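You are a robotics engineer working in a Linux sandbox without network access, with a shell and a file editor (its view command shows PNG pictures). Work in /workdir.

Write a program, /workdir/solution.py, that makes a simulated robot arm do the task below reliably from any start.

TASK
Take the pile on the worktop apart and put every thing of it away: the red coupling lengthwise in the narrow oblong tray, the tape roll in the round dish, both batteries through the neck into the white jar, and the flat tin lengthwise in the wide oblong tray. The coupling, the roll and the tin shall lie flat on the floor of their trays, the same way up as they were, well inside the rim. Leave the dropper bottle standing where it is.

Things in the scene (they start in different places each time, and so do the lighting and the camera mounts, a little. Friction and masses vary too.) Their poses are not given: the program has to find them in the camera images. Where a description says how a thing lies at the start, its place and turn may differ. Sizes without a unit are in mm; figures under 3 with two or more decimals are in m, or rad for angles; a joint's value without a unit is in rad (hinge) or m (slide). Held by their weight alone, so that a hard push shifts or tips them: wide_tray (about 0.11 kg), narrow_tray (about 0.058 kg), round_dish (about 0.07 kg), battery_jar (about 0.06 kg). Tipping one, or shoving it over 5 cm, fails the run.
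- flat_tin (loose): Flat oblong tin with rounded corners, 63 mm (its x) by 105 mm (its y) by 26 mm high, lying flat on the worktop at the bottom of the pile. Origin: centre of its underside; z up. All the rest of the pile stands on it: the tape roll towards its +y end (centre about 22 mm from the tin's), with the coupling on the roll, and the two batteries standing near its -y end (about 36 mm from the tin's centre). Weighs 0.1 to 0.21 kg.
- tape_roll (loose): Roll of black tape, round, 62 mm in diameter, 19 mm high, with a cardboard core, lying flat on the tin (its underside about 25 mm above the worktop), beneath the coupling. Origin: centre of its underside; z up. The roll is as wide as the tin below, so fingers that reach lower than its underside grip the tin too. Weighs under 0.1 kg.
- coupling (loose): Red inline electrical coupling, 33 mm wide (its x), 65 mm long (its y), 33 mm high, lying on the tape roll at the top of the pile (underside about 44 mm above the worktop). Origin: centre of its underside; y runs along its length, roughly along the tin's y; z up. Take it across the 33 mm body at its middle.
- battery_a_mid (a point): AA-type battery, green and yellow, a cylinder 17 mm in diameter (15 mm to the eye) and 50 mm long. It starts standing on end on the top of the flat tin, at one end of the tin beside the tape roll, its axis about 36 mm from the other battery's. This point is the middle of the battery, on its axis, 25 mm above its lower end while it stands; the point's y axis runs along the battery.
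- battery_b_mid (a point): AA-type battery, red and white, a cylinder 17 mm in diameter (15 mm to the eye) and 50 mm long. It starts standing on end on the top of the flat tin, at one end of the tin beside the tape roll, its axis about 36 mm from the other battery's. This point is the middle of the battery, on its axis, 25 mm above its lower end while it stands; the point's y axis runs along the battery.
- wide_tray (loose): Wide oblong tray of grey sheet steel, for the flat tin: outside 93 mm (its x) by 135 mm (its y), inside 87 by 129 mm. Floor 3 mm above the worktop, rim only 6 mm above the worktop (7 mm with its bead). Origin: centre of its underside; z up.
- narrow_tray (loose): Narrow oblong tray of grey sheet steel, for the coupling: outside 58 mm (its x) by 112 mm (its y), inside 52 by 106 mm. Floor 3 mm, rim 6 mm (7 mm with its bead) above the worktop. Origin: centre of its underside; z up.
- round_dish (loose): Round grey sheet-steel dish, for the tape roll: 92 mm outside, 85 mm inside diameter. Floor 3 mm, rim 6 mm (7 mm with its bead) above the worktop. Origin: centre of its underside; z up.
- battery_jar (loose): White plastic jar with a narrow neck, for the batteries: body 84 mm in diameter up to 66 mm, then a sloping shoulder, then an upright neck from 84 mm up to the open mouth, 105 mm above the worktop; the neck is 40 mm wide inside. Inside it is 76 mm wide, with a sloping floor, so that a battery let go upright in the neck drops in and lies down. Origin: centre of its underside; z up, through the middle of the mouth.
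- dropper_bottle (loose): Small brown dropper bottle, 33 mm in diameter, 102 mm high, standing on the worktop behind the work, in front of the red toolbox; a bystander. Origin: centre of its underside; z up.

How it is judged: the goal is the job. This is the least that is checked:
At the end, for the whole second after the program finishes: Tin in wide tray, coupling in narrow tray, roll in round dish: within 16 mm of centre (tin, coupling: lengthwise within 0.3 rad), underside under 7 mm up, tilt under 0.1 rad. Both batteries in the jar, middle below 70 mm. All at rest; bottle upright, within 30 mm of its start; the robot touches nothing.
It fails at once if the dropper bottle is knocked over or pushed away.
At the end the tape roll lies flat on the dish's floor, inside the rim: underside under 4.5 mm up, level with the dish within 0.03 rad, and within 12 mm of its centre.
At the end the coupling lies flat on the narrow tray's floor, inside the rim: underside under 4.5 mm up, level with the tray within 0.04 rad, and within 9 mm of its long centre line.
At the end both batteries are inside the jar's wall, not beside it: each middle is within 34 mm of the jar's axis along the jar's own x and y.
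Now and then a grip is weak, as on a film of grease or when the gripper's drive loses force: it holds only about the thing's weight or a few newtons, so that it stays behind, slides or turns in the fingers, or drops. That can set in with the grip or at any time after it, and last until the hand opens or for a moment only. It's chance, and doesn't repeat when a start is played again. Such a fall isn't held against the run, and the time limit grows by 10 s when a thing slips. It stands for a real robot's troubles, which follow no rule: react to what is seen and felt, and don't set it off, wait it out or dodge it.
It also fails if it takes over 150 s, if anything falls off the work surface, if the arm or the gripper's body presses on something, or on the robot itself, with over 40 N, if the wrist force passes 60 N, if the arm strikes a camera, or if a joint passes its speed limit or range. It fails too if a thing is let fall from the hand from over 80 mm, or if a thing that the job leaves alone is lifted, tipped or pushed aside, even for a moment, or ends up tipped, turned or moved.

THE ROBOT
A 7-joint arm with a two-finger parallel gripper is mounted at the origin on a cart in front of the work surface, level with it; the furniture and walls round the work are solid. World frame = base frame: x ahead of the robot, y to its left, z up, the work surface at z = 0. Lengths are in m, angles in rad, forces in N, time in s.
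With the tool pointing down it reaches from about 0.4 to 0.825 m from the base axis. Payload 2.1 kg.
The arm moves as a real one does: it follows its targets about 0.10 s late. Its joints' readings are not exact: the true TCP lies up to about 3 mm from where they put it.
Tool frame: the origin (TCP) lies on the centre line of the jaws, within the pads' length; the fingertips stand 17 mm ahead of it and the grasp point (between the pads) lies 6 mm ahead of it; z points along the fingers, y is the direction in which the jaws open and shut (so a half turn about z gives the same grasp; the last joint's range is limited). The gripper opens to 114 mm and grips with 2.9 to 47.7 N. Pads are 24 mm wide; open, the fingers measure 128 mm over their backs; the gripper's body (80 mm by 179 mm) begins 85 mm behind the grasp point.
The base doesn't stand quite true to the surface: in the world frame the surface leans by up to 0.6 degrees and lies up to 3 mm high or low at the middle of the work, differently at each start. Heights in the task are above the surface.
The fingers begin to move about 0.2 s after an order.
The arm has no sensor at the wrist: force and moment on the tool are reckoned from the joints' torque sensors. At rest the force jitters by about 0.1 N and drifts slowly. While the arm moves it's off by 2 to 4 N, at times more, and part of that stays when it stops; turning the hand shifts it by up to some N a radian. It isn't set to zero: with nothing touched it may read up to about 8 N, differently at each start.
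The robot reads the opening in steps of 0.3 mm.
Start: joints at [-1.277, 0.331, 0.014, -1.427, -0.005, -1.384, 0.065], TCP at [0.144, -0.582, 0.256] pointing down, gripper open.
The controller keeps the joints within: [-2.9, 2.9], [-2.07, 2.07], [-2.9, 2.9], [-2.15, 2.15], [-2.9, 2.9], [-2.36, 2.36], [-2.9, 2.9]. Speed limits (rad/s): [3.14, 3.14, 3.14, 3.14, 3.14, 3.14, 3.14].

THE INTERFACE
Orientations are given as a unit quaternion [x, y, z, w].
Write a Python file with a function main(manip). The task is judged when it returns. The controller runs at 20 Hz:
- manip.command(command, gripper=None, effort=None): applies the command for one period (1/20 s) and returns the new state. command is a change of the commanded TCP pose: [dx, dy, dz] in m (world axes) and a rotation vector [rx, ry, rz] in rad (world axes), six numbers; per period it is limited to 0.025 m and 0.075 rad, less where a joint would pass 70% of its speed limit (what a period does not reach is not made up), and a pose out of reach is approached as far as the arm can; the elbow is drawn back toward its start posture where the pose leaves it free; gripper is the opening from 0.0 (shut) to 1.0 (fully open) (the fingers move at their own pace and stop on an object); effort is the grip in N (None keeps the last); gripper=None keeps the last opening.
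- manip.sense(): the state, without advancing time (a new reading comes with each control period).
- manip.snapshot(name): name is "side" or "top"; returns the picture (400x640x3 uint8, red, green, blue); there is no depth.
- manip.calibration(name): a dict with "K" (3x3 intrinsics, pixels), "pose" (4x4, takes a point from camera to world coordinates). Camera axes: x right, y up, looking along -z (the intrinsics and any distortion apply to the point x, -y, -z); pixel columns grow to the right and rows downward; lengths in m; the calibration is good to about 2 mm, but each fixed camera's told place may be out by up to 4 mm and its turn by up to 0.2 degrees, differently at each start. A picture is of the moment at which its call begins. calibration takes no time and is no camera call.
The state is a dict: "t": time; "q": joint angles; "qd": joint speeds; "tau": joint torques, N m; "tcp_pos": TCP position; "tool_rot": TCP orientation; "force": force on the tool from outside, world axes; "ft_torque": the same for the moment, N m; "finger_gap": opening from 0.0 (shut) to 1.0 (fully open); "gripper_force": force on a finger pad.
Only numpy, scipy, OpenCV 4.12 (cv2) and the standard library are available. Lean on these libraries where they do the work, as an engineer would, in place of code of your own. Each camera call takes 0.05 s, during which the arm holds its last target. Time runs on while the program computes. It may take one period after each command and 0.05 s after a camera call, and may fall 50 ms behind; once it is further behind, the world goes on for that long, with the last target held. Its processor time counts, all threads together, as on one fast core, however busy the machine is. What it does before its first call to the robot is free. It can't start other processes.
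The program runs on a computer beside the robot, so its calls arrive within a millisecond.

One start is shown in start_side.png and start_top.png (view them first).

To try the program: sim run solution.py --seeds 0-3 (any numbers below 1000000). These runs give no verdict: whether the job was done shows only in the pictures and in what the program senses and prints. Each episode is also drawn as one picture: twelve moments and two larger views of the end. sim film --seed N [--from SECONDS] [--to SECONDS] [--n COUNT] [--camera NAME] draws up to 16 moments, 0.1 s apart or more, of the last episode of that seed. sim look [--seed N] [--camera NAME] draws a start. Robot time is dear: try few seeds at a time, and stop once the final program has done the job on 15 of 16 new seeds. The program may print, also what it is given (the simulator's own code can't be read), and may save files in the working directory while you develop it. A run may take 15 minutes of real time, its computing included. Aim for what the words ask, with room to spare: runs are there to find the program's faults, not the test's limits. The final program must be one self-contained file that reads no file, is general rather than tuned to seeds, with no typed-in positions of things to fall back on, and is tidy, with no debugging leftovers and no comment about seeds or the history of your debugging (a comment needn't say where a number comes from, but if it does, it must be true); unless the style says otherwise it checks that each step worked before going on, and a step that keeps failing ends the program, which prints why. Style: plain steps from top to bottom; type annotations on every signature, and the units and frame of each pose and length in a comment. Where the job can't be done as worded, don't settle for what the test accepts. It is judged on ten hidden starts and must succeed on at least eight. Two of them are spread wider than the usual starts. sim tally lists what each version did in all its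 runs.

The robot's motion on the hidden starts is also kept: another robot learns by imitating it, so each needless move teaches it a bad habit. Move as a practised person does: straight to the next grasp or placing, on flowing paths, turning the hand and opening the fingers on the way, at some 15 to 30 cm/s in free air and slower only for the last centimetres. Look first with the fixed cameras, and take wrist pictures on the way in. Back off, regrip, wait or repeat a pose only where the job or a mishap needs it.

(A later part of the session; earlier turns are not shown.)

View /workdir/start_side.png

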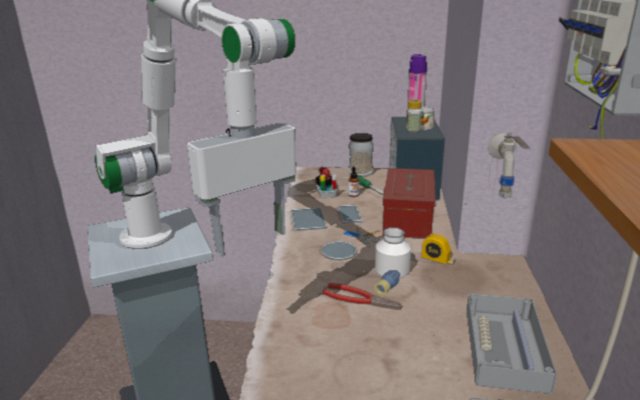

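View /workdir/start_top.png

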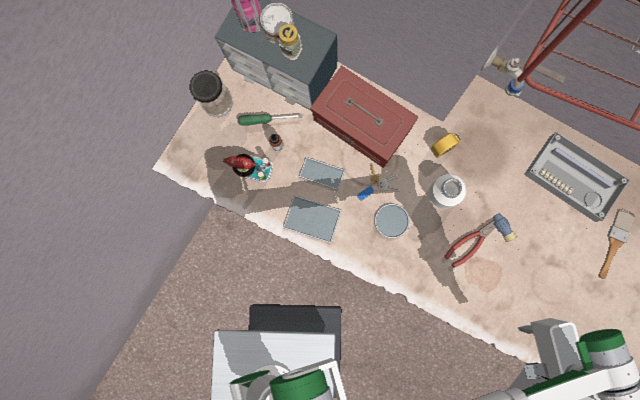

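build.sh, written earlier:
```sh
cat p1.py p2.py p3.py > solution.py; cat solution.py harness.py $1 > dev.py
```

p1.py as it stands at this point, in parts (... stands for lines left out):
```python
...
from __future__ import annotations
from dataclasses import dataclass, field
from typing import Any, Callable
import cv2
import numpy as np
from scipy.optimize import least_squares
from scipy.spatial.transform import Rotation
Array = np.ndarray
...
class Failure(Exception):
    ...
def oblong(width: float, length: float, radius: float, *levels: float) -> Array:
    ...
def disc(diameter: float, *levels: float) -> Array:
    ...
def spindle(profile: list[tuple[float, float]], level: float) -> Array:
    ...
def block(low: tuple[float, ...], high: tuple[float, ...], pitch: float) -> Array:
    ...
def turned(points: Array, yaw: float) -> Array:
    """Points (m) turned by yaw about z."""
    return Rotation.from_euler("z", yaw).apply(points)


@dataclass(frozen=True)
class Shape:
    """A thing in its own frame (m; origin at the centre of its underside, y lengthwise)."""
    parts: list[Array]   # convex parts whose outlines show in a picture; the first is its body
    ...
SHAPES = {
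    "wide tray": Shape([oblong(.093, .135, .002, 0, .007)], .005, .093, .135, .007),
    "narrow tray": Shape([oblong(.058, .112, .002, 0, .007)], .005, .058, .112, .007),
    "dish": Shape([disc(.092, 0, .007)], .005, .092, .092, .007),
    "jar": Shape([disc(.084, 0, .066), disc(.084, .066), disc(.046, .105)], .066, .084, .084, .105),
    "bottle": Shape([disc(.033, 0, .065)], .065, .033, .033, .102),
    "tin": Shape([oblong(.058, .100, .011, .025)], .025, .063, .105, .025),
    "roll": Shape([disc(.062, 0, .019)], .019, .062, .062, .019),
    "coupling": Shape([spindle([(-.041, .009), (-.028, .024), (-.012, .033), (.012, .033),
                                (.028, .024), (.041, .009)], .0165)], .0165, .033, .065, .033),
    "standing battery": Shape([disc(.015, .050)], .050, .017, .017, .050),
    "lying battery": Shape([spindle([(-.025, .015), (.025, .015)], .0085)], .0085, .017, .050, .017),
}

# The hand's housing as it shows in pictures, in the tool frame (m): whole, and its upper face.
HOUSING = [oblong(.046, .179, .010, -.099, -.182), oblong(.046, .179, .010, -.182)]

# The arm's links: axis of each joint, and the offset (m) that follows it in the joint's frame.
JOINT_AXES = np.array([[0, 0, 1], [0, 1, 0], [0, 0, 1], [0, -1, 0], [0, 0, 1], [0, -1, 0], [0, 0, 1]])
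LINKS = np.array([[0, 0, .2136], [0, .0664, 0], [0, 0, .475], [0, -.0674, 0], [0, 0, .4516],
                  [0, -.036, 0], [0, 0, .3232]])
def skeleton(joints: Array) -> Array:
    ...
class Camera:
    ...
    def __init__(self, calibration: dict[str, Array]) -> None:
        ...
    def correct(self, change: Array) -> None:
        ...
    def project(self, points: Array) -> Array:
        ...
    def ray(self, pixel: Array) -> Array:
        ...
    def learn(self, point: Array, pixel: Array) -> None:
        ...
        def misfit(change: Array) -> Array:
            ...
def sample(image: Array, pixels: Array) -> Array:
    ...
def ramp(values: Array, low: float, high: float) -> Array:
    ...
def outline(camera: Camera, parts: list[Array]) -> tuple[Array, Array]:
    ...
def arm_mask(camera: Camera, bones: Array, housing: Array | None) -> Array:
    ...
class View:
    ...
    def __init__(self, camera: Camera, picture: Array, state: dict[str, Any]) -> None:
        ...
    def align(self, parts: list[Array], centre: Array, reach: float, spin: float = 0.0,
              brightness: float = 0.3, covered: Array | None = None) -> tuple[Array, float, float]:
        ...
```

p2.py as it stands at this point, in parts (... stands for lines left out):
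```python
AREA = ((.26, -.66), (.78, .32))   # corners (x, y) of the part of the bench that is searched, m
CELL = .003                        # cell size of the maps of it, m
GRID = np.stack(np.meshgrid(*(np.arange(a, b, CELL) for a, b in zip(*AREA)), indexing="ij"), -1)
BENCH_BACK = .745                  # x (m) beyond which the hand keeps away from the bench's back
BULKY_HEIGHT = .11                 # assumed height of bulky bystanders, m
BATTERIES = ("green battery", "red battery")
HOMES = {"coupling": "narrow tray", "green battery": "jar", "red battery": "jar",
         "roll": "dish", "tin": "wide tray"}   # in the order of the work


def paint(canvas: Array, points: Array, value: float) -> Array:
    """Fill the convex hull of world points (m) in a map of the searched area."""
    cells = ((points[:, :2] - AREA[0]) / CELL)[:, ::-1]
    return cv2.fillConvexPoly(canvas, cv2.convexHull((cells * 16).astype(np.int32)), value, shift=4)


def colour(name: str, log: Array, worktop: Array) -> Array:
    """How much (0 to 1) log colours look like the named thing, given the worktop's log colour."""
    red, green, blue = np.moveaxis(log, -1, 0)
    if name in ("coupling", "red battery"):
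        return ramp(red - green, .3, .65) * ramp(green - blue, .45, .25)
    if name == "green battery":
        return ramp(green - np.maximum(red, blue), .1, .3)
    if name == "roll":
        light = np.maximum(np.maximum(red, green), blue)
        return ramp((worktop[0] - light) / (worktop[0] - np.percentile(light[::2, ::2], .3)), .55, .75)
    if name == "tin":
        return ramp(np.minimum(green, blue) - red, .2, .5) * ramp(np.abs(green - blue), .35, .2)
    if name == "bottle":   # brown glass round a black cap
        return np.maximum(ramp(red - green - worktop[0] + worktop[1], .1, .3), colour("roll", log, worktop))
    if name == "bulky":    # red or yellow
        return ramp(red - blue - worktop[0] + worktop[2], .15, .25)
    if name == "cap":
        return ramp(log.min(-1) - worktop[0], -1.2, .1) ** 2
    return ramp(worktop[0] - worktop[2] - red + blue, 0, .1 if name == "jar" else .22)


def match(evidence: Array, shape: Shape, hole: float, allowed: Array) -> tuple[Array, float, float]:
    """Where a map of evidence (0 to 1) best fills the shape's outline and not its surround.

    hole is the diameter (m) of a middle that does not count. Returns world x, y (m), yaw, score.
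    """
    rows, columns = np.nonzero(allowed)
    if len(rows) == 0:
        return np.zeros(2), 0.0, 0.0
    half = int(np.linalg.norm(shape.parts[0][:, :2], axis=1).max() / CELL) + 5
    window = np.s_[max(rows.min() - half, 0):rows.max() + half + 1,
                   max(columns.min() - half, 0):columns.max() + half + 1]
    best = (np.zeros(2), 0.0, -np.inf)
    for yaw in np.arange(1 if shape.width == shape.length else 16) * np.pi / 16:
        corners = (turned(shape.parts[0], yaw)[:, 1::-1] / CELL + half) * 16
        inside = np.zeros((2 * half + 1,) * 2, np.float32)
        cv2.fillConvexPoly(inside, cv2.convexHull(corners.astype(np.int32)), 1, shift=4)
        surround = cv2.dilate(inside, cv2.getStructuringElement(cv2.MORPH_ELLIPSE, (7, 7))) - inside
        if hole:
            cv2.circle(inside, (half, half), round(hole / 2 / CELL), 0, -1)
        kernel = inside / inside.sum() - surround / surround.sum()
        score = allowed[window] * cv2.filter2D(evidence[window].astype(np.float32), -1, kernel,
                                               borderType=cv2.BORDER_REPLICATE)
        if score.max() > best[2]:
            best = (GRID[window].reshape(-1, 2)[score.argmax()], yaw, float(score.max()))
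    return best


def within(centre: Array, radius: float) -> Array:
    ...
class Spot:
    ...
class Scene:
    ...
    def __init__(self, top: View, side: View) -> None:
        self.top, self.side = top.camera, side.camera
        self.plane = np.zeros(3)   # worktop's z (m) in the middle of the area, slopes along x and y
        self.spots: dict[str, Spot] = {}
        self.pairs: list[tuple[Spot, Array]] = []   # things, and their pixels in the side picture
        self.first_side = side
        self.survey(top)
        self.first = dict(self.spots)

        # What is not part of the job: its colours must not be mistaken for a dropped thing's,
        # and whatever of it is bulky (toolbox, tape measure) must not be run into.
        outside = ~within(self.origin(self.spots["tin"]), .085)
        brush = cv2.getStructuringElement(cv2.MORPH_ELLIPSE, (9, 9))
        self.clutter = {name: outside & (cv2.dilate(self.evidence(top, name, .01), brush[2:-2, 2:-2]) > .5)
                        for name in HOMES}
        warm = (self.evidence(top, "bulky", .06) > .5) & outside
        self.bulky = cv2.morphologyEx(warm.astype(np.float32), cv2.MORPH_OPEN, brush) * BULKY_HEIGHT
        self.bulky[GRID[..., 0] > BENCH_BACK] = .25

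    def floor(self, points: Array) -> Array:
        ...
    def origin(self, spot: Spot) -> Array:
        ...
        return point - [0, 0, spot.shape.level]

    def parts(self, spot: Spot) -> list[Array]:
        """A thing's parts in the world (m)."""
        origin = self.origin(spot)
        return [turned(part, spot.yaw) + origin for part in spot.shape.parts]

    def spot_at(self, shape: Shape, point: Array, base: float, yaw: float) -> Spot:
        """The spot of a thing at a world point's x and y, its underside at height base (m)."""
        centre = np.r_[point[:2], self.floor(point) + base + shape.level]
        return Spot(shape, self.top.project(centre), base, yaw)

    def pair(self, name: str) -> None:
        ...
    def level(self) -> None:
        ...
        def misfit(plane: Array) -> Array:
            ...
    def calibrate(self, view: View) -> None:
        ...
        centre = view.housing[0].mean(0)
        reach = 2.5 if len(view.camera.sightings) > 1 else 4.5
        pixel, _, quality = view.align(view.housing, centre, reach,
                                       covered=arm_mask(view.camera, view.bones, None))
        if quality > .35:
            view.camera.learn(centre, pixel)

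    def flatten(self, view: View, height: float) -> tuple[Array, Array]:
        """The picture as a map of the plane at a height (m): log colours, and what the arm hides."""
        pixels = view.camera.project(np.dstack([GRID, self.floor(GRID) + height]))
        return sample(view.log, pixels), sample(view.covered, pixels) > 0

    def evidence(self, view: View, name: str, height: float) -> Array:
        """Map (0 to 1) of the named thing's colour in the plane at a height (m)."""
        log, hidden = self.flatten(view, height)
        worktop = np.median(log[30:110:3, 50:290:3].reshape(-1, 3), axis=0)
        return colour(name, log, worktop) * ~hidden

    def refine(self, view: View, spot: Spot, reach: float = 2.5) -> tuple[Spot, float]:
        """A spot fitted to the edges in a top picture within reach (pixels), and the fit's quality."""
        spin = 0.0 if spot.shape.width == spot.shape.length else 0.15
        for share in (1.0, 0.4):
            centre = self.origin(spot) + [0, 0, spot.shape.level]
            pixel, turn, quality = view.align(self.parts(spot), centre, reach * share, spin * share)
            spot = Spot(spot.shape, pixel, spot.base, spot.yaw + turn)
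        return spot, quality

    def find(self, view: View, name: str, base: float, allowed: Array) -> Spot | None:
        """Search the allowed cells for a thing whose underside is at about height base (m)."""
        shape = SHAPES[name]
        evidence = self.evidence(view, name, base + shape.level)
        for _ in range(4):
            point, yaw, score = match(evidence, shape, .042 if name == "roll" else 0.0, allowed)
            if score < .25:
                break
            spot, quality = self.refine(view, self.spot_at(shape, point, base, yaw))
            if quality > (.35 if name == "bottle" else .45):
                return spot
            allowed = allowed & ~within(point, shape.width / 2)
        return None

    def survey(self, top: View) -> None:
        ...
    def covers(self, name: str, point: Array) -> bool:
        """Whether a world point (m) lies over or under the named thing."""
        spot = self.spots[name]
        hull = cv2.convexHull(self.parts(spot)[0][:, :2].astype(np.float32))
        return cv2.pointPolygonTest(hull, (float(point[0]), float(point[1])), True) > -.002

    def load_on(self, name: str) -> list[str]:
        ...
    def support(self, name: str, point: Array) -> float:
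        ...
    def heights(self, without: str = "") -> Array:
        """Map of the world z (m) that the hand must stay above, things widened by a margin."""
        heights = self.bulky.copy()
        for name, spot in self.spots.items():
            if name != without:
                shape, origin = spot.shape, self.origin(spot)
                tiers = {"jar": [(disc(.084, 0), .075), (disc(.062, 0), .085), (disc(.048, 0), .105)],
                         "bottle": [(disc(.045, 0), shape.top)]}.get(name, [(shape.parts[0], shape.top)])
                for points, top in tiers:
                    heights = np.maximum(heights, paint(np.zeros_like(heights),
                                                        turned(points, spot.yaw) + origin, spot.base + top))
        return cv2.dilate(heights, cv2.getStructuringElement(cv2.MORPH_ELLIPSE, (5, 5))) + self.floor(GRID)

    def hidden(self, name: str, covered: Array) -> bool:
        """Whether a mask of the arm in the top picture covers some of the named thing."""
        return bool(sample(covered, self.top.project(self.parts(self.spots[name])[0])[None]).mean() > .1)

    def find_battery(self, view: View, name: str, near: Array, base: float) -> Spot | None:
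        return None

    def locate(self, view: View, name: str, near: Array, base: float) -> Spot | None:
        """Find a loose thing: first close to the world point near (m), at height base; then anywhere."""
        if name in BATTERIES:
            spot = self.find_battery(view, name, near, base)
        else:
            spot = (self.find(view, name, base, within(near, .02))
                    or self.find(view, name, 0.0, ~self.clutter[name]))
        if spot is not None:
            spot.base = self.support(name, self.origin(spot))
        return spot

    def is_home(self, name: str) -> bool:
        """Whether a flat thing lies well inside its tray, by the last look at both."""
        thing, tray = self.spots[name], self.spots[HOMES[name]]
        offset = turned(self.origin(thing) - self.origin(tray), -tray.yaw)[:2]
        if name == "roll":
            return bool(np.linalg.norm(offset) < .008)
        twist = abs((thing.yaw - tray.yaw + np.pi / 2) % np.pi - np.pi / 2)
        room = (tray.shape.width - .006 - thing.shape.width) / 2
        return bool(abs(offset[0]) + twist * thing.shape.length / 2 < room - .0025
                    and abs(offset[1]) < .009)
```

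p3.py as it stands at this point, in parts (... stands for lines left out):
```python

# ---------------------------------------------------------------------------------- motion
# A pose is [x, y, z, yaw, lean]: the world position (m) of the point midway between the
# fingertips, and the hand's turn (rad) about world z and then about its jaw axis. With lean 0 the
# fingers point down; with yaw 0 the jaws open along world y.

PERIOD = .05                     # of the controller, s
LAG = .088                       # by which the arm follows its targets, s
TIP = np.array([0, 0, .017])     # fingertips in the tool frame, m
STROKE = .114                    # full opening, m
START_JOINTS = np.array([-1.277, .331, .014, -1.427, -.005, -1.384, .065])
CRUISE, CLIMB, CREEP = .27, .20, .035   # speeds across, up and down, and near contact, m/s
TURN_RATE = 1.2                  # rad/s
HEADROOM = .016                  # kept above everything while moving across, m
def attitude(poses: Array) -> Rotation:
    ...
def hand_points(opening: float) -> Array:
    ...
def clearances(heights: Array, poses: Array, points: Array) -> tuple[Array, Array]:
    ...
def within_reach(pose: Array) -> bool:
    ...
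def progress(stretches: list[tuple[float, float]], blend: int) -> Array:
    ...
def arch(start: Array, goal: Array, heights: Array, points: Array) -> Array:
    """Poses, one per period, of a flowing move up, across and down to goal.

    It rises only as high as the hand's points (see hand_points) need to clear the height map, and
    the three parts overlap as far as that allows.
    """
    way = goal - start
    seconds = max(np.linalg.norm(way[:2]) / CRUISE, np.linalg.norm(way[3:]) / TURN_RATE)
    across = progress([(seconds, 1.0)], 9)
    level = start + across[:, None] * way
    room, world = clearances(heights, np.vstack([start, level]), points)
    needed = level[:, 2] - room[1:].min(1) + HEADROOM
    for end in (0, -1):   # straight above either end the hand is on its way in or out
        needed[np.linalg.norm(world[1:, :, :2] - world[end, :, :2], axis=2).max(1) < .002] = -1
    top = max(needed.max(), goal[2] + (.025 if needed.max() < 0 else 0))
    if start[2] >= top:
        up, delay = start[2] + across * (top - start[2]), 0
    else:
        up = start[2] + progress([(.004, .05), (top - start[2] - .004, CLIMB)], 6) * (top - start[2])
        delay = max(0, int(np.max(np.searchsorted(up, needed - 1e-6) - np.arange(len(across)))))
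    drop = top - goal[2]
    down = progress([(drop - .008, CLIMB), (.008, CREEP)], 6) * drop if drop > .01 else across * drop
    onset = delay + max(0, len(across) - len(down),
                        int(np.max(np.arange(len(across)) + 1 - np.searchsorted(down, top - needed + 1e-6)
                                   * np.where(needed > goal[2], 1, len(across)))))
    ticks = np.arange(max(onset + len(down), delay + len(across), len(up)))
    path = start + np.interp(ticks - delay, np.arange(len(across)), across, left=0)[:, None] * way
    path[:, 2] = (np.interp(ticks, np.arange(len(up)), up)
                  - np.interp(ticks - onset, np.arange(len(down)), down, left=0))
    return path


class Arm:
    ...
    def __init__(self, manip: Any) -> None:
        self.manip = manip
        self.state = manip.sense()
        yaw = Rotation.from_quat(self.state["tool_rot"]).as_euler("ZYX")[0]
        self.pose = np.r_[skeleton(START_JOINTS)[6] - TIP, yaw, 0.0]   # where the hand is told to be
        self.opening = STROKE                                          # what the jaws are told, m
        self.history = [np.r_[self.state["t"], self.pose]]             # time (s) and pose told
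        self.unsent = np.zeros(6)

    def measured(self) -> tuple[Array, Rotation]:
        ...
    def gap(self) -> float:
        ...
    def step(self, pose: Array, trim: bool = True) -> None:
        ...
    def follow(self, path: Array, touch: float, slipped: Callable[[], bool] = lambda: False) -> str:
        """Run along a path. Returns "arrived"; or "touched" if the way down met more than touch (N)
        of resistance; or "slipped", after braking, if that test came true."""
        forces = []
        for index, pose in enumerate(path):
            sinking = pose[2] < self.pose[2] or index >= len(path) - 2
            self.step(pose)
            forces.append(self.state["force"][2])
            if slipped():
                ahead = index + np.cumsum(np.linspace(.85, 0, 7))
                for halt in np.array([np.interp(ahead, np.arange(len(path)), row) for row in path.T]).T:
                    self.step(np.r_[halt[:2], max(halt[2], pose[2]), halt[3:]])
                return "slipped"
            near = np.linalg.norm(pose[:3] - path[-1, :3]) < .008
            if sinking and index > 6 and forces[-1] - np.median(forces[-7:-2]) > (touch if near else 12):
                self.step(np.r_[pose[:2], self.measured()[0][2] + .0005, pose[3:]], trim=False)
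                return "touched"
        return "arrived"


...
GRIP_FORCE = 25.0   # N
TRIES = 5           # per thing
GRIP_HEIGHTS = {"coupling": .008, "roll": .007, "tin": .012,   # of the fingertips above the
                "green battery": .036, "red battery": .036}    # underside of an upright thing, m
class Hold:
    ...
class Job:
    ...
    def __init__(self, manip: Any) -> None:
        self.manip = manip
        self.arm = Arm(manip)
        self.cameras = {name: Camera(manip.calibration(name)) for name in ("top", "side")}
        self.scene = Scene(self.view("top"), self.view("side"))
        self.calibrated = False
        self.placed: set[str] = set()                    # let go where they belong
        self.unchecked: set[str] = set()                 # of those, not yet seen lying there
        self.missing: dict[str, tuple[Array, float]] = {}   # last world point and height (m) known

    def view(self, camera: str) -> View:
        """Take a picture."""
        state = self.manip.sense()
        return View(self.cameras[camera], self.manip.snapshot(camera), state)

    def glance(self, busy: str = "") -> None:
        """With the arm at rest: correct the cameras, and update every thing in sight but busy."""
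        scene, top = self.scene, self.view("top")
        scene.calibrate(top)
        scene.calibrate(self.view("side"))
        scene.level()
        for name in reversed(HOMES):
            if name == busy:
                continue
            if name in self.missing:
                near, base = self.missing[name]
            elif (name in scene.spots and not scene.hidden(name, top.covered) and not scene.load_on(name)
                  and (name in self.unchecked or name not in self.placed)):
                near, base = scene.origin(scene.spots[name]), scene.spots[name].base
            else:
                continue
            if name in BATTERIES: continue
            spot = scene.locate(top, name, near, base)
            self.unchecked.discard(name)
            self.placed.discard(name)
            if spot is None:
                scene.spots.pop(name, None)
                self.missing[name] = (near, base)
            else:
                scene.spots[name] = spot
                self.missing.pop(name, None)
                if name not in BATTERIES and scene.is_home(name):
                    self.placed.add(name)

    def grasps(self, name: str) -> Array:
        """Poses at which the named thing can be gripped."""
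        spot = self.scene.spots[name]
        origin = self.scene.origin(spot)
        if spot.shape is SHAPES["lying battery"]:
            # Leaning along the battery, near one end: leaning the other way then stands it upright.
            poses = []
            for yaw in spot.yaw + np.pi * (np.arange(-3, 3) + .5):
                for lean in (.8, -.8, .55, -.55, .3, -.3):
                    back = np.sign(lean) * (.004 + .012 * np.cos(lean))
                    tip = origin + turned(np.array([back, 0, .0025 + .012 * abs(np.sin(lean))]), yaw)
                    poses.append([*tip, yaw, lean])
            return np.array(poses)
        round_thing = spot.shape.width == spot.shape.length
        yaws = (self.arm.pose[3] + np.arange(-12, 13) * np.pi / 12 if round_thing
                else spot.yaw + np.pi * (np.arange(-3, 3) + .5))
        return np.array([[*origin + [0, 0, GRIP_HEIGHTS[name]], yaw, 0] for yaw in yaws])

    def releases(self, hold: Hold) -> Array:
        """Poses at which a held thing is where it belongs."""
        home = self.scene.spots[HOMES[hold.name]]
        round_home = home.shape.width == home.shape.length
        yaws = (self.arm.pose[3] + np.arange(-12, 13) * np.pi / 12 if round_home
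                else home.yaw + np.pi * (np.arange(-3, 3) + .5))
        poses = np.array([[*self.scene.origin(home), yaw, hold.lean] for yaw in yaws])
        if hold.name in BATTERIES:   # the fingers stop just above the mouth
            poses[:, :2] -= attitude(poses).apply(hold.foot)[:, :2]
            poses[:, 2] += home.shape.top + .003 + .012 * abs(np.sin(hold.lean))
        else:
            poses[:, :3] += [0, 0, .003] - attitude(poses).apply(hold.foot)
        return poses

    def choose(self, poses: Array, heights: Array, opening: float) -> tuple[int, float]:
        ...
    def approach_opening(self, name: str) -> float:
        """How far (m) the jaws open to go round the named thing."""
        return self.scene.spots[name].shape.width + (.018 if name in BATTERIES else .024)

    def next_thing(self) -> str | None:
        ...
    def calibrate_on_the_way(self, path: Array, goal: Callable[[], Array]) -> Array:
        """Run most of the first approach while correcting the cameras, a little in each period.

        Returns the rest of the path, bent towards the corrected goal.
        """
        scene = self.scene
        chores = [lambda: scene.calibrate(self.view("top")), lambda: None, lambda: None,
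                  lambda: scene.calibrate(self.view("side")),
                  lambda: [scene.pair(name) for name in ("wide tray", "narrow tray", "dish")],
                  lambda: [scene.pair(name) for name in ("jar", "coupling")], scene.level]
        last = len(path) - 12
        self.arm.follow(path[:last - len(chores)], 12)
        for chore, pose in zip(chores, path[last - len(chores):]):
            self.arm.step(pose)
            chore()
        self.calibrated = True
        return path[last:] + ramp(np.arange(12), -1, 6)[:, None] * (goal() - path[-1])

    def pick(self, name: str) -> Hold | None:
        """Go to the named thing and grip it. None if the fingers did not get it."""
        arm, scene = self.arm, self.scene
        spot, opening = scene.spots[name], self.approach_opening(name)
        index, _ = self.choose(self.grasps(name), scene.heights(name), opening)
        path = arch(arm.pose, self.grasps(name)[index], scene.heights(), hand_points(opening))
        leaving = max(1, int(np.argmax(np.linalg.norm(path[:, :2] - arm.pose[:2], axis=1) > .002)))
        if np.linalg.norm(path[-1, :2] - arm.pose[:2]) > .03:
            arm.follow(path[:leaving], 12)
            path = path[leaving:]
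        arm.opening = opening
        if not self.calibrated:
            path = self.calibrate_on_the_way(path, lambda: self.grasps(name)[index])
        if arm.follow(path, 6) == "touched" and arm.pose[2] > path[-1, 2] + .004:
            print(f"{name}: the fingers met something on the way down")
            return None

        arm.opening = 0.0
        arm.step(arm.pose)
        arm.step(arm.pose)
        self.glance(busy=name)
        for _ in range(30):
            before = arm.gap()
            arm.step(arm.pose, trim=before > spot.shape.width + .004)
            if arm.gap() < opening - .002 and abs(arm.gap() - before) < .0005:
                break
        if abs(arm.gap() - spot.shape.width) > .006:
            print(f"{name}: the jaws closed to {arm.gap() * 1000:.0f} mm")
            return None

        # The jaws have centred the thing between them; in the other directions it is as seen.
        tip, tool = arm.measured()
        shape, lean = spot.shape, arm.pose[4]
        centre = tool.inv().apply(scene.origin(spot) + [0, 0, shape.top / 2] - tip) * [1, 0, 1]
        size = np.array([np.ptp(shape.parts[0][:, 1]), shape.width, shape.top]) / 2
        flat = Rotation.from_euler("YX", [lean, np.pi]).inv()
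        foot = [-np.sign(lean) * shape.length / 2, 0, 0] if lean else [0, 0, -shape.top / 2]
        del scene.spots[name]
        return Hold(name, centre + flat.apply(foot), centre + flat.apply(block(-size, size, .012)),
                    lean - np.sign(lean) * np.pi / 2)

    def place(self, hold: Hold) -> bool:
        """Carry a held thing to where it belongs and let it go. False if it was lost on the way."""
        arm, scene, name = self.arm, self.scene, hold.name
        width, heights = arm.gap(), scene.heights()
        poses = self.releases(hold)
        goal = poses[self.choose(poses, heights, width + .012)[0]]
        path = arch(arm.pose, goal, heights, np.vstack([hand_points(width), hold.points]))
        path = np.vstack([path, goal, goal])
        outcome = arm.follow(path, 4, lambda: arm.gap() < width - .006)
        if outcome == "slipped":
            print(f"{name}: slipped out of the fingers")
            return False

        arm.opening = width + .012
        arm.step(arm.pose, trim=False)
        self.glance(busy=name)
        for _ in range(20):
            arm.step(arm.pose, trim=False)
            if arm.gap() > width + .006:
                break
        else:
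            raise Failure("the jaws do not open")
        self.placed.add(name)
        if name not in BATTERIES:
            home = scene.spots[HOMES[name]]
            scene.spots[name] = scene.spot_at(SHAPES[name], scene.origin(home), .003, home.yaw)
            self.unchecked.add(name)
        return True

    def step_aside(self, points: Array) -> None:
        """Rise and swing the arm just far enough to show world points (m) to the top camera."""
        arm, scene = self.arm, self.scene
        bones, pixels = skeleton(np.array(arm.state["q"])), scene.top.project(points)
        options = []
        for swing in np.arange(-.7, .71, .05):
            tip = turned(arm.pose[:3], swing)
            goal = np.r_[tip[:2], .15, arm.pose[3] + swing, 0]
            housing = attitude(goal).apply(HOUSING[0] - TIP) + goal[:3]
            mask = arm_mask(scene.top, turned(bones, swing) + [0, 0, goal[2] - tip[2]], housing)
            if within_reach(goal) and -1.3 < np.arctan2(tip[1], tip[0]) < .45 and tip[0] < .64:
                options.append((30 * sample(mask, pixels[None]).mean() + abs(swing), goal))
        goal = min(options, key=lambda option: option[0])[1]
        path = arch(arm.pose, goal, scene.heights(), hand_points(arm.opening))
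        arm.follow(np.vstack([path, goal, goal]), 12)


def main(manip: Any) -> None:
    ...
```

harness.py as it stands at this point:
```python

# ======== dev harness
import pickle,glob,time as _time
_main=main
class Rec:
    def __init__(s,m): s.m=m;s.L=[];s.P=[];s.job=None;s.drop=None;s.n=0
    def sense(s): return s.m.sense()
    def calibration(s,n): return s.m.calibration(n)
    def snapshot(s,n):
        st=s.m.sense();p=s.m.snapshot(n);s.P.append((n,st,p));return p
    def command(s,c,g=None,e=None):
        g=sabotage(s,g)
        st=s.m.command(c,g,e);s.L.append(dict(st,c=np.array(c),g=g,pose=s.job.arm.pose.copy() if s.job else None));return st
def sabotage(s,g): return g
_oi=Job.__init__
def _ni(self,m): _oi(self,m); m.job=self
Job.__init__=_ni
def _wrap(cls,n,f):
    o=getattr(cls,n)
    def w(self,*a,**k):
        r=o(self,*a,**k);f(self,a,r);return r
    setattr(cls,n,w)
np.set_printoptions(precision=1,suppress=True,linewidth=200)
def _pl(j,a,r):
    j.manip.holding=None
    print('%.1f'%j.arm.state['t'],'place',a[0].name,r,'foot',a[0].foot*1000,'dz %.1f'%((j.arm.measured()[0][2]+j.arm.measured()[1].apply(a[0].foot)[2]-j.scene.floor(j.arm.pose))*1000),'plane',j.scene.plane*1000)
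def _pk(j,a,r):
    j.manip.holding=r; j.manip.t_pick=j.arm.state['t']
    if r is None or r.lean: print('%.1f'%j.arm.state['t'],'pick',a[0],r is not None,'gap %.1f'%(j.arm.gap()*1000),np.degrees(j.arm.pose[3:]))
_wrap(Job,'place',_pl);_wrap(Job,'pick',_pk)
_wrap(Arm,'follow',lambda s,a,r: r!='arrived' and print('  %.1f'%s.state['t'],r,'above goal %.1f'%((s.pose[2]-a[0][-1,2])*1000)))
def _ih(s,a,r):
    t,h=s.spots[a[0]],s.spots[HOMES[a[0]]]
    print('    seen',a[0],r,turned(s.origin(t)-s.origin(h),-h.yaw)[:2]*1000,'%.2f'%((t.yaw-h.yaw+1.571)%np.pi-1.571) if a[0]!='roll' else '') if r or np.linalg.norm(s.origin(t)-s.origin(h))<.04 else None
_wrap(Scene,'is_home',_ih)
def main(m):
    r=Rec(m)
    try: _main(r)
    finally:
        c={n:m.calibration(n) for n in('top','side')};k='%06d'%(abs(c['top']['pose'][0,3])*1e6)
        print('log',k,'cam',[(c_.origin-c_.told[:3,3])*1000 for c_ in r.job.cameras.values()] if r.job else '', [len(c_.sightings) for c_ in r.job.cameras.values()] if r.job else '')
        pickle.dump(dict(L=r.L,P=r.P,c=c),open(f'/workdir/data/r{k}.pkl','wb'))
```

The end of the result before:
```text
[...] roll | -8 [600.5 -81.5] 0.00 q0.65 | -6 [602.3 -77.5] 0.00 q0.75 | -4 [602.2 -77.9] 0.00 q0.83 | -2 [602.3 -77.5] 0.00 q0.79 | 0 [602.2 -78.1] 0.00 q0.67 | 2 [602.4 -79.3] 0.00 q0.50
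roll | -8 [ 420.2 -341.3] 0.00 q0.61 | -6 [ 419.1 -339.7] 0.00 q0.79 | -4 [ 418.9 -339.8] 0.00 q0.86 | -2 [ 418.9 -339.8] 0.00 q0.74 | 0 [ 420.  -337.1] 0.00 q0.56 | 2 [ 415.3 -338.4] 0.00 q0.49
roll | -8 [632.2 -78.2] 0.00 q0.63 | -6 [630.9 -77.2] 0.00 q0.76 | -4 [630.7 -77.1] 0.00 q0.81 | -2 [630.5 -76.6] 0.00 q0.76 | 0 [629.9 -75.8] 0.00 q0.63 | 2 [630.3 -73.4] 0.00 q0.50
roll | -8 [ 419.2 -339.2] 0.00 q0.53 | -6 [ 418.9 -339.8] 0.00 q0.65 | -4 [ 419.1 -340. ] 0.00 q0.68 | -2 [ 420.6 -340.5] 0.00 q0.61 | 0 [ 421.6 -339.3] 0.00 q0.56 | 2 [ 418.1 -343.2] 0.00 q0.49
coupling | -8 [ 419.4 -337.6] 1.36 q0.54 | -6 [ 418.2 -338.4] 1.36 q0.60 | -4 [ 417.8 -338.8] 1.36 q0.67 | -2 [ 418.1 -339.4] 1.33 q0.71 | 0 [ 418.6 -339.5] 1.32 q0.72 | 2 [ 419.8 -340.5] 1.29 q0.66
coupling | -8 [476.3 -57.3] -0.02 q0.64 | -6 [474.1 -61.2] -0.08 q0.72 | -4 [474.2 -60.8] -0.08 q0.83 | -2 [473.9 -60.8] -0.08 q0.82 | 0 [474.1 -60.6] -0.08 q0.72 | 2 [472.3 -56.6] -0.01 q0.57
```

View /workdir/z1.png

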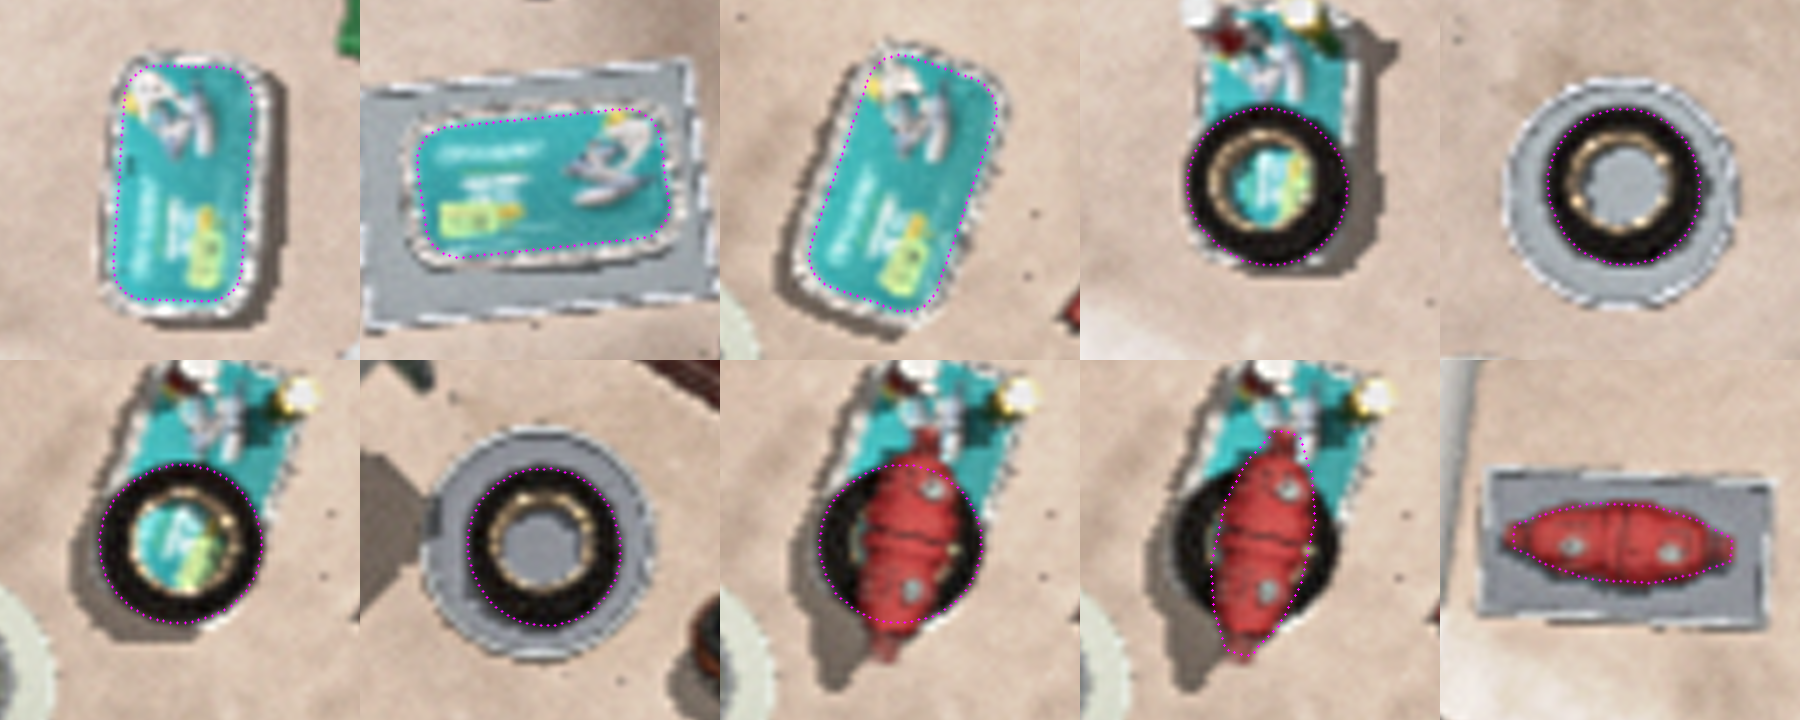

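```bash
cd /workdir; python3 - <<'E'
s=open('p1.py').read()
a=s.index('    parts: list[Array]   # convex');b=s.index("# The hand's housing")
s=s[:a]+'''    parts: list[Array]   # convex outlines, sized as their edges show in a picture; the body first
    level: float         # z of the outline that shows best from above
    width: float         # across x
    length: float        # along y
    top: float           # z of its highest point

    @property
    def round(self) -> bool:
        """Whether it is the same at every yaw."""
        return self.width == self.length

    def footprint(self) -> Array:
        """Points (m) round its underside."""
        return oblong(self.width, self.length, self.width / (2 if self.round else 5), 0)


SHAPES = {
    "wide tray": Shape([oblong(.093, .135, .002, 0, .007)], .005, .093, .135, .007),
    "narrow tray": Shape([oblong(.058, .112, .002, 0, .007)], .005, .058, .112, .007),
    "dish": Shape([disc(.092, 0, .007)], .005, .092, .092, .007),
    "jar": Shape([disc(.084, 0, .066), disc(.084, .066), disc(.046, .105)], .066, .084, .084, .105),
    "bottle": Shape([disc(.033, 0, .065)], .065, .045, .045, .102),   # with a margin round it
    "tin": Shape([oblong(.0505, .0925, .012, .025)], .025, .062, .105, .025),   # the teal of its lid
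    "roll": Shape([disc(.058, .002, .019)], .019, .062, .062, .019),
    "coupling": Shape([spindle([(-.041, .009), (-.028, .022), (-.012, .031), (.012, .031),
                                (.028, .022), (.041, .009)], .0165)], .0165, .033, .072, .033),
    "standing battery": Shape([disc(.015, .050)], .050, .017, .017, .050),      # its white cap
    "lying battery": Shape([spindle([(-.025, .015), (.025, .015)], .0085)], .0085, .017, .050, .017),
    "battery band": Shape([oblong(.014, .034, .002, .0085)], .0085, .014, .034, .017),   # green or red
}

'''+s[b:]
open('p1.py','w').write(s)

s=open('p2.py').read()
s=s.replace("1 if shape.width == shape.length else 16","1 if shape.round else 16").replace("0.0 if spot.shape.width == spot.shape.length else","0.0 if spot.shape.round else")
s=s.replace("if score < .25:","if score < .33:")
s=s.replace("ramp(np.minimum(green, blue) - red, .2, .5)","ramp(np.minimum(green, blue) - red, .1, .35)")
a=s.index('    def flatten(');b=s.index('    def refine(')
s=s[:a]+'''    def evidence(self, view: View, name: str, height: float, ignore: tuple[str, ...] = ()) -> Array:
        """Map (0 to 1) of the named thing's colour in the plane at a height (m).

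        It is 0 where the picture shows the arm or one of the things to ignore.
        """
        covered = view.covered.copy()
        for other in self.spots.keys() & ignore:
            corners = view.camera.project(self.parts(self.spots[other])[-1])
            hull = cv2.convexHull(corners.round().astype(np.int32))
            cv2.polylines(cv2.fillConvexPoly(covered, hull, 1), [hull], True, 1, 2)
        pixels = view.camera.project(np.dstack([GRID, self.floor(GRID) + height]))
        log = sample(view.log, pixels)
        worktop = np.median(log[45:115:3, 50:250:3].reshape(-1, 3), axis=0)
        return colour(name, log, worktop) * (sample(covered, pixels) == 0)

'''+s[b:]
s=s.replace('''        hull = cv2.convexHull(self.parts(spot)[0][:, :2].astype(np.float32))
        return cv2.pointPolygonTest(hull, (float(point[0]), float(point[1])), True) > -.002''','''        hull = cv2.convexHull(self.footprint(spot)[:, :2].astype(np.float32))
        return cv2.pointPolygonTest(hull, (float(point[0]), float(point[1])), False) > 0''')
s=s.replace('''    def spot_at(''','''    def footprint(self, spot: Spot) -> Array:
        """World points (m) round a thing's underside."""
        return turned(spot.shape.footprint(), spot.yaw) + self.origin(spot)

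    def spot_at(''')
a=s.index('        for name, spot in self.spots.items():\n            if name != without');b=s.index('    def is_home')
s=s[:a]+'''        for name, spot in self.spots.items():
            if name == "jar":
                tiers = [(disc(diameter, 0) + self.origin(spot), top)
                         for diameter, top in ((.084, .075), (.064, .085), (.048, .105))]
            else:
                tiers = [] if name == without else [(self.footprint(spot), spot.base + spot.shape.top)]
            for points, top in tiers:
                heights = np.maximum(heights, paint(np.zeros_like(heights), points, top))
        return cv2.dilate(heights, brush(5)) + self.floor(GRID)

    def find_lying(self, view: View, name: str, allowed: Array) -> Spot | None:
        """Search the allowed cells for the named battery lying down."""
        evidence = self.evidence(view, name, .0085, ("coupling", "jar")) * ~self.clutter[name]
        point, yaw, score = match(evidence, SHAPES["battery band"], 0, allowed & (evidence > .3))
        if score < .42:
            return None
        shift = turned(np.array([0, .008, 0]), yaw)[:2]   # the band is at one end or the other
        fits = [self.refine(view, self.spot_at(SHAPES["lying battery"], point + end * shift, 0, yaw), 1.5)
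                for end in (-1, 1)]
        return max(fits, key=lambda fit: fit[1])[0]

    def find_standing(self, top: View, side: View, name: str, allowed: Array) -> Spot | None:
        """Search the allowed cells for the named battery standing: a white cap above its colour."""
        shape, best, found = SHAPES["standing battery"], .12, None
        for base in (0.0, .025):
            below = [self.evidence(view, name, base + .017, ("coupling",)) for view in (top, side)]
            coloured = cv2.blur(np.maximum(below[0] * ~self.clutter[name], below[1]), (3, 3)) > .3
            caps = self.evidence(top, "cap", base + shape.top, ("coupling", "jar", *BATTERIES))
            point, _, score = match(caps, shape, 0, allowed & coloured)
            if score > best and abs(self.support(name, point) - base) < .01:
                best, found = score, self.refine(top, self.spot_at(shape, point, base, 0), 1.2)[0]
        return found

    def locate(self, top: View, side: View, name: str, near: Array) -> Spot | None:
        """Find a loose thing that was last known at the world point near (m)."""
        if name in BATTERIES:
            spot = (self.find_lying(top, name, within(near, 1.0))
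                    or self.find_standing(top, side, name, within(near, .08)))
        else:
            spot = (self.find(top, name, self.support(name, near), within(near, .02))
                    or self.find(top, name, 0.0, ~self.clutter[name]))
        return spot

    def note(self, name: str, spot: Spot) -> None:
        """Record a new sighting of a loose thing, resting on whatever is under it."""
        spot.base = max((self.support(name, self.origin(replace(spot, base=base)))
                         for base in (0.0, .025)))
        self.spots[name] = spot

'''+s[b:]
s=s.replace("        brush = cv2.getStructuringElement(cv2.MORPH_ELLIPSE, (9, 9))\n","").replace("brush[2:-2, 2:-2]","brush(5)").replace("cv2.MORPH_OPEN, brush)","cv2.MORPH_OPEN, brush(9))").replace("cv2.getStructuringElement(cv2.MORPH_ELLIPSE, (7, 7))","brush(7)")
s=s.replace('def paint(','''def brush(cells: int) -> Array:
    """A round structuring element, so many cells across."""
    return cv2.getStructuringElement(cv2.MORPH_ELLIPSE, (cells, cells))


def paint(''')
s=s.replace('''        spot.base = max((self.support(name, self.origin(replace(spot, base=base)))
                         for base in (0.0, .025)))
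''','''        spot.base = self.support(name, self.origin(spot))
''')
open('p2.py','w').write(s)

s=open('p3.py').read()
s=s.replace("LAG = .088   ","LAG = .10    ").replace("progress([(seconds, 1.0)], 9)","progress([(seconds, 1.0)], 11)")
s=s.replace("round_thing = spot.shape.width == spot.shape.length\n        ","").replace("if round_thing","if spot.shape.round").replace("round_home = home.shape.width == home.shape.length\n        ","").replace("if round_home","if home.shape.round")
s=s.replace("(.018 if name in BATTERIES else .024)",".024")
s=s.replace("size = np.array([np.ptp(shape.parts[0][:, 1]), shape.width, shape.top]) / 2","size = np.array([shape.length, shape.width, shape.top]) / 2")
s=s.replace("        self.missing: dict[str, tuple[Array, float]] = {}   # last world point and height (m) known","        self.missing: dict[str, Array] = {}              # where each was last known; world, m")
a=s.index('    def glance(');b=s.index('    def grasps(')
s=s[:a]+'''    def zone(self, name: str) -> Array:
        """World points (m) that the top camera must see to check on the named thing."""
        if name in self.missing:
            return np.vstack([disc(size, .01) for size in (.02, .05, .08, .14)]) + self.missing[name]
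        if name in self.scene.spots:
            return self.scene.parts(self.scene.spots[name])[0]
        return disc(.12, 0) + self.scene.origin(self.scene.spots["jar"])

    def lose(self, name: str, near: Array) -> None:
        """Note that the named thing is no longer where it was thought, but near a world point (m)."""
        self.scene.spots.pop(name, None)
        self.placed.discard(name)
        self.unchecked.discard(name)
        self.missing[name] = np.r_[near[:2], 0.0]

    def glance(self, busy: str = "") -> None:
        """With the arm at rest: correct the cameras, and check on what is in sight.

        busy names the thing between the fingers. Without one, trays and jar are checked too.
        """
        scene, top = self.scene, self.view("top")
        scene.calibrate(top)
        side = self.view("side")
        scene.calibrate(side)
        scene.level()
        for name in () if busy else set(HOMES.values()):
            spot, quality = scene.refine(top, scene.spots[name], 5.0)
            if quality > .55:
                scene.spots[name] = spot
        for name in reversed(HOMES):   # what is lower down first
            in_sight = sample(top.covered, scene.top.project(self.zone(name))[None]).mean() < .1
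            if name in self.missing:
                spot = None if busy else scene.locate(top, side, name, self.missing[name])
            elif name == busy or not in_sight or name in self.placed - self.unchecked:
                continue
            elif name in BATTERIES:    # it is where it was, unless it is seen lying somewhere
                spot = scene.find_lying(top, name, within(self.zone(name).mean(0), .15))
            elif scene.load_on(name):
                continue
            else:
                near = scene.origin(scene.spots[name])
                spot = scene.locate(top, side, name, near)
                if spot is None:
                    self.lose(name, near)
            self.unchecked.discard(name)
            if spot is not None:
                scene.note(name, spot)
                self.missing.pop(name, None)
                self.placed.discard(name)
                if name not in BATTERIES and scene.is_home(name):
                    self.placed.add(name)

'''+s[b:]
a=s.index('        scene = self.scene\n        chores');b=s.index('    def pick(')
s=s[:a]+'''        arm, scene = self.arm, self.scene
        start = len(path) - 28
        arm.follow(path[:start], 12)
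        for camera, poses in zip(("top", "side"), (path[start:start + 3], path[start + 3:start + 6])):
            arm.step((poses[0] + poses[1]) / 2)   # running ahead makes up for the picture's time
            scene.calibrate(self.view(camera))
            arm.step(poses[2])
        for name, pose in zip(("wide tray", "narrow tray", "dish", "jar", "coupling"), path[start + 6:]):
            arm.step(pose)
            scene.pair(name)
        scene.level()
        self.calibrated = True
        rest = path[start + 11:]
        return rest + ramp(np.arange(len(rest)), -1, 7)[:, None] * (goal() - path[-1])

'''+s[b:]
s=s.replace('''        if arm.follow(path, 6) == "touched" and arm.pose[2] > path[-1, 2] + .004:
            print(f"{name}: the fingers met something on the way down")
''','''        origin = scene.origin(spot)
        if arm.follow(path, 6) == "touched" and arm.pose[2] > origin[2] + spot.shape.top - .006:
            print(f"{name}: the fingers met something on the way down")
            self.lose(name, origin)
''')
s=s.replace('''            print(f"{name}: the jaws closed to {arm.gap() * 1000:.0f} mm")
''','''            print(f"{name}: the jaws closed to {arm.gap() * 1000:.0f} mm")
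            self.open_jaws()
            self.lose(name, origin)
''')
s=s.replace('''            print(f"{name}: slipped out of the fingers")
            return False

        arm.opening = width + .012
        arm.step(arm.pose, trim=False)
        self.glance(busy=name)
        for _ in range(20):
            arm.step(arm.pose, trim=False)
            if arm.gap() > width + .006:
                break
        else:
            raise Failure("the jaws do not open")
        self.placed.add(name)
''','''            print(f"{name}: slipped out of the fingers")
            self.lose(name, arm.slipped_at)
            return False

        self.open_jaws(name)
        self.placed.add(name)
        self.unchecked.add(name)
''').replace("home.yaw)\n            self.unchecked.add(name)\n","home.yaw)\n")
s=s.replace("            if slipped():\n","            if slipped():\n                self.slipped_at = self.measured()[0]\n").replace("        self.unsent = np.zeros(6)\n","        self.unsent = np.zeros(6)\n        self.slipped_at = np.zeros(3)\n")
s=s.replace("self.open_jaws()","self.open_jaws(name)")
s=s.replace('''    def pick(''','''    def open_jaws(self, name: str) -> None:
        """Let go of the named thing, glancing round while the fingers move."""
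        arm, width = self.arm, self.arm.gap()
        arm.opening = min(width + .012, STROKE)
        arm.step(arm.pose, trim=False)
        self.glance(busy=name)
        for _ in range(20):
            arm.step(arm.pose, trim=False)
            if arm.gap() > arm.opening - .006:
                return
        raise Failure("the jaws do not open")

    def pick(''')
s=s.replace('''        if name in self.missing:
            return np.vstack([disc(size''','''        if name in self.missing:
            return np.vstack([disc(size''')
s=s.replace('''            in_sight = sample(''','''            if name == busy:
                continue
            in_sight = sample(''').replace("elif name == busy or not in_sight","elif not in_sight")
a=s.index('\n\ndef main(')
s=s[:a]+'''
    def search(self) -> None:
        """After a mishap: uncover the place and look; if need be, look behind the arm too."""
        self.unchecked |= self.placed
        self.step_aside(np.vstack([self.zone(name) for name in self.missing]))
        self.glance()
        if self.missing:
            behind = np.linspace(.6, 1.3, 15)[:, None] * self.arm.pose[:3] * [1, 1, 0]
            self.step_aside(np.vstack([turned(behind, swing) for swing in (-.15, -.07, 0, .07, .15)]))
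            self.glance()
        jar = self.scene.origin(self.scene.spots["jar"])
        for name, near in list(self.missing.items()):
            if name not in BATTERIES or np.linalg.norm((near - jar)[:2]) > .04:
                raise Failure(f"the {name} is nowhere to be seen, or not the right way up")
            del self.missing[name]   # lost over the mouth and not on the worktop: it fell in
            self.placed.add(name)


def main(manip: Any) -> None:
    """Look, then pick and place thing after thing, until all are seen to be put away."""
    try:
        job = Job(manip)
        tries = dict.fromkeys([*HOMES, "last look"], 0)
        while job.unchecked or len(job.placed) < len(HOMES):
            if job.missing:
                job.search()
                continue
            name = job.next_thing() or "last look"
            tries[name] += 1
            if tries[name] > TRIES:
                raise Failure(f"no success with the {name} in {TRIES} tries")
            if name == "last look":
                job.step_aside(np.vstack([job.zone(name) for name in job.unchecked]))
                job.glance()
            elif (hold := job.pick(name)) is not None:
                job.place(hold)
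        print("Everything is put away.")
    except Failure as failure:
        print(f"Stopped: {failure}")
'''
open('p3.py','w').write(s)
s=open('harness.py').read()
s=s.replace("def main(m):","""_wrap(Scene,'note',lambda s,a,r: a[0] in BATTERIES and print('    noted',a[0],'standing' if a[1].shape.round else 'lying',s.origin(a[1])*1000,'%.2f'%a[1].yaw,a[1].base))
_wrap(Job,'search',lambda s,a,r: print('  %.1f searched'%s.arm.state['t'],{n:(s.scene.origin(p)*1000,round(p.yaw,2)) for n,p in s.scene.spots.items() if n in HOMES and n not in s.placed}))
def main(m):""").replace("        pickle.dump","        w=[l['t'] for l in r.L if l['g']==0 and .5<l['gripper_force']<15]\n        if len(w)>3: print('weak force at',np.array(w))\n        pickle.dump")
open('harness.py','w').write(s)
E
sh build.sh; sim run dev.py --seeds 1-4
```

```text
seed 1: ran (32.22 s, 0.28 s of it while the program computed)
  peaks (forces smoothed over 0.04 s; joint_speed as a share of its limit): {'wrist_N': 4.42, 'joint_speed': 0.56}
  printed:
    5.6 place coupling True foot [ 1.2 -0.   8.2] dz 2.7 plane [ 0.4 -1.9 -3.6]
        seen coupling True [-0.1  0.2] -0.00
      9.1 slipped above goal 22.7
    green battery: slipped out of the fingers
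    9.1 place green battery False foot [-0.3 -0.  35. ] dz 96.1 plane [ 0.3 -1.9 -3.6]
        noted green battery standing [ 460.7 -373.6   26.1] 0.00 0.025
        seen coupling True [-0.4 -0.1] -0.01
      10.1 searched {'roll': (array([ 418.4, -339.8,   26. ]), np.float64(0.0)), 'red battery': (array([ 481.9, -344.4,   25.9]), np.float64(0.0)), 'tin': (array([ 440.1, -348.1,    1. ]), np.float64(1.22)), 'green battery': (array([ 460.7, -373.6,   26.1]), np.float64(0.0))}
    14.3 place green battery True foot [-0.1 -0.  35.4] dz 72.4 plane [ 0.2 -1.9 -3.6]
    18.5 place red battery True foot [-0.  -0.  35.7] dz 72.2 plane [ 0.1 -1.9 -3.7]
    23.5 place roll True foot [ 0.1 -0.   6.8] dz 3.1 plane [ 0.  -1.9 -3.8]
        seen roll True [-2.2 -1. ] 
    29.7 place tin True foot [ 1.3 -0.  11.2] dz 2.9 plane [ 0.1 -1.9 -3.7]
        seen tin True [-0.9 -3.8] -0.00
    Everything is put away.
    log 348142 cam [array([ 2. , -1.7,  2.1]), array([0.7, 1.9, 1.3])] [14, 14]
    weak force at [8.5 8.6 8.6 8.7 8.7]
seed 2: ran (5.23 s, 0.23 s of it while the program computed)
  peaks (forces smoothed over 0.04 s; joint_speed as a share of its limit): {'wrist_N': 1.9, 'joint_speed': 0.41}
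  printed:
    Stopped: a thing or its place is out of the arm's reach
    log 318938 cam [array([-1. ,  0.3,  0. ]), array([ 1.3, -0.9, -1.5])] [2, 2]
seed 3: ran (31.43 s, 0.23 s of it while the program computed)
  peaks (forces smoothed over 0.04 s; joint_speed as a share of its limit): {'wrist_N': 4.74, 'joint_speed': 0.4}
  printed:
      6.4 touched above goal 1.4
    6.7 place coupling True foot [ 1.4 -0.   6.7] dz 2.6 plane [-1.7 -0.1  3.3]
        seen coupling True [-1.3  4.5] -0.01
    13.1 place green battery True foot [-0.6 -0.  34.4] dz 73.3 plane [-1.6  0.   3.7]
    19.1 place red battery True foot [ 0.6 -0.  36.2] dz 71.4 plane [-1.6  0.   3.8]
    23.9 place roll True foot [-0.1 -0.   6.8] dz 2.8 plane [-1.7  0.1  3.8]
        seen roll True [-0.6  0.8] 
    28.8 place tin True foot [-0.1 -0.  11.5] dz 2.4 plane [-1.5  0.   3.8]
        seen tin True [-2.  -1.1] 0.00
    Everything is put away.
    log 323147 cam [array([0.2, 2.3, 0.2]), array([1.5, 0.1, 0.6])] [12, 12]
seed 4: ran (33.43 s, 0.23 s of it while the program computed)
  peaks (forces smoothed over 0.04 s; joint_speed as a share of its limit): {'wrist_N': 6.68, 'joint_speed': 0.47}
  printed:
      6.2 touched above goal 2.1
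    6.5 place coupling True foot [-0.8 -0.   9.5] dz 3.8 plane [ 3.7  0.2 -0.2]
        seen coupling True [ 1.4 -0.9] -0.03
    12.1 place green battery True foot [ 0.6 -0.  35.1] dz 72.6 plane [ 4.  -0.1 -0.2]
    17.8 place red battery True foot [-0.5 -0.  35.5] dz 71.7 plane [ 3.8 -0.1 -0.4]
      21.1 slipped above goal 38.2
    roll: slipped out of the fingers
    21.1 place roll False foot [-0.4 -0.   6.8] dz 42.8 plane [ 3.6 -0.1 -0.6]
        seen coupling True [ 1.5 -0.7] -0.03
      22.0 searched {'tin': (array([587.4, -98.8,   3.5]), np.float64(2.09)), 'roll': (array([ 561.4, -102.3,   28.5]), np.float64(0.0))}
    26.3 place roll True foot [-0.1 -0.   7. ] dz 3.3 plane [ 3.3 -0.1 -1. ]
        seen roll True [-1.   0.5] 
      30.6 touched above goal 1.1
    30.9 place tin True foot [ 0.5 -0.  11.4] dz 3.4 plane [ 3.2 -0.  -1.1]
        seen tin True [ 1.7 -0.2] -0.00
    Everything is put away.
    log 346635 cam [array([ 2.8, -0.7,  5.2]), array([1.3, 1.6, 1.3])] [13, 14]
    weak force at [ 9.4  9.5  9.5  9.6  9.6  9.7  9.7  9.8  9.8  9.9  9.9 10.  10.  10.1 10.1 10.2 10.2 10.3 10.3 10.4 10.4 10.5 10.5 10.6 10.6 10.7 10.7 10.8 10.8 10.9 10.9 11.  11.  11.1 11.1 11.2 11.2 11.3 11.3
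     11.4 11.4 11.5 11.5 11.6 11.6 11.7 11.7 11.8 11.8 20.5 20.5 20.6 20.6 20.7 20.7]
seed 1 drawn, picture: /workdir/pics/film_19_1.png
seed 2 drawn, picture: /workdir/pics/film_19_2.png
seed 3 drawn, picture: /workdir/pics/film_19_3.png
seed 4 drawn, picture: /workdir/pics/film_19_4.png
4 run
```

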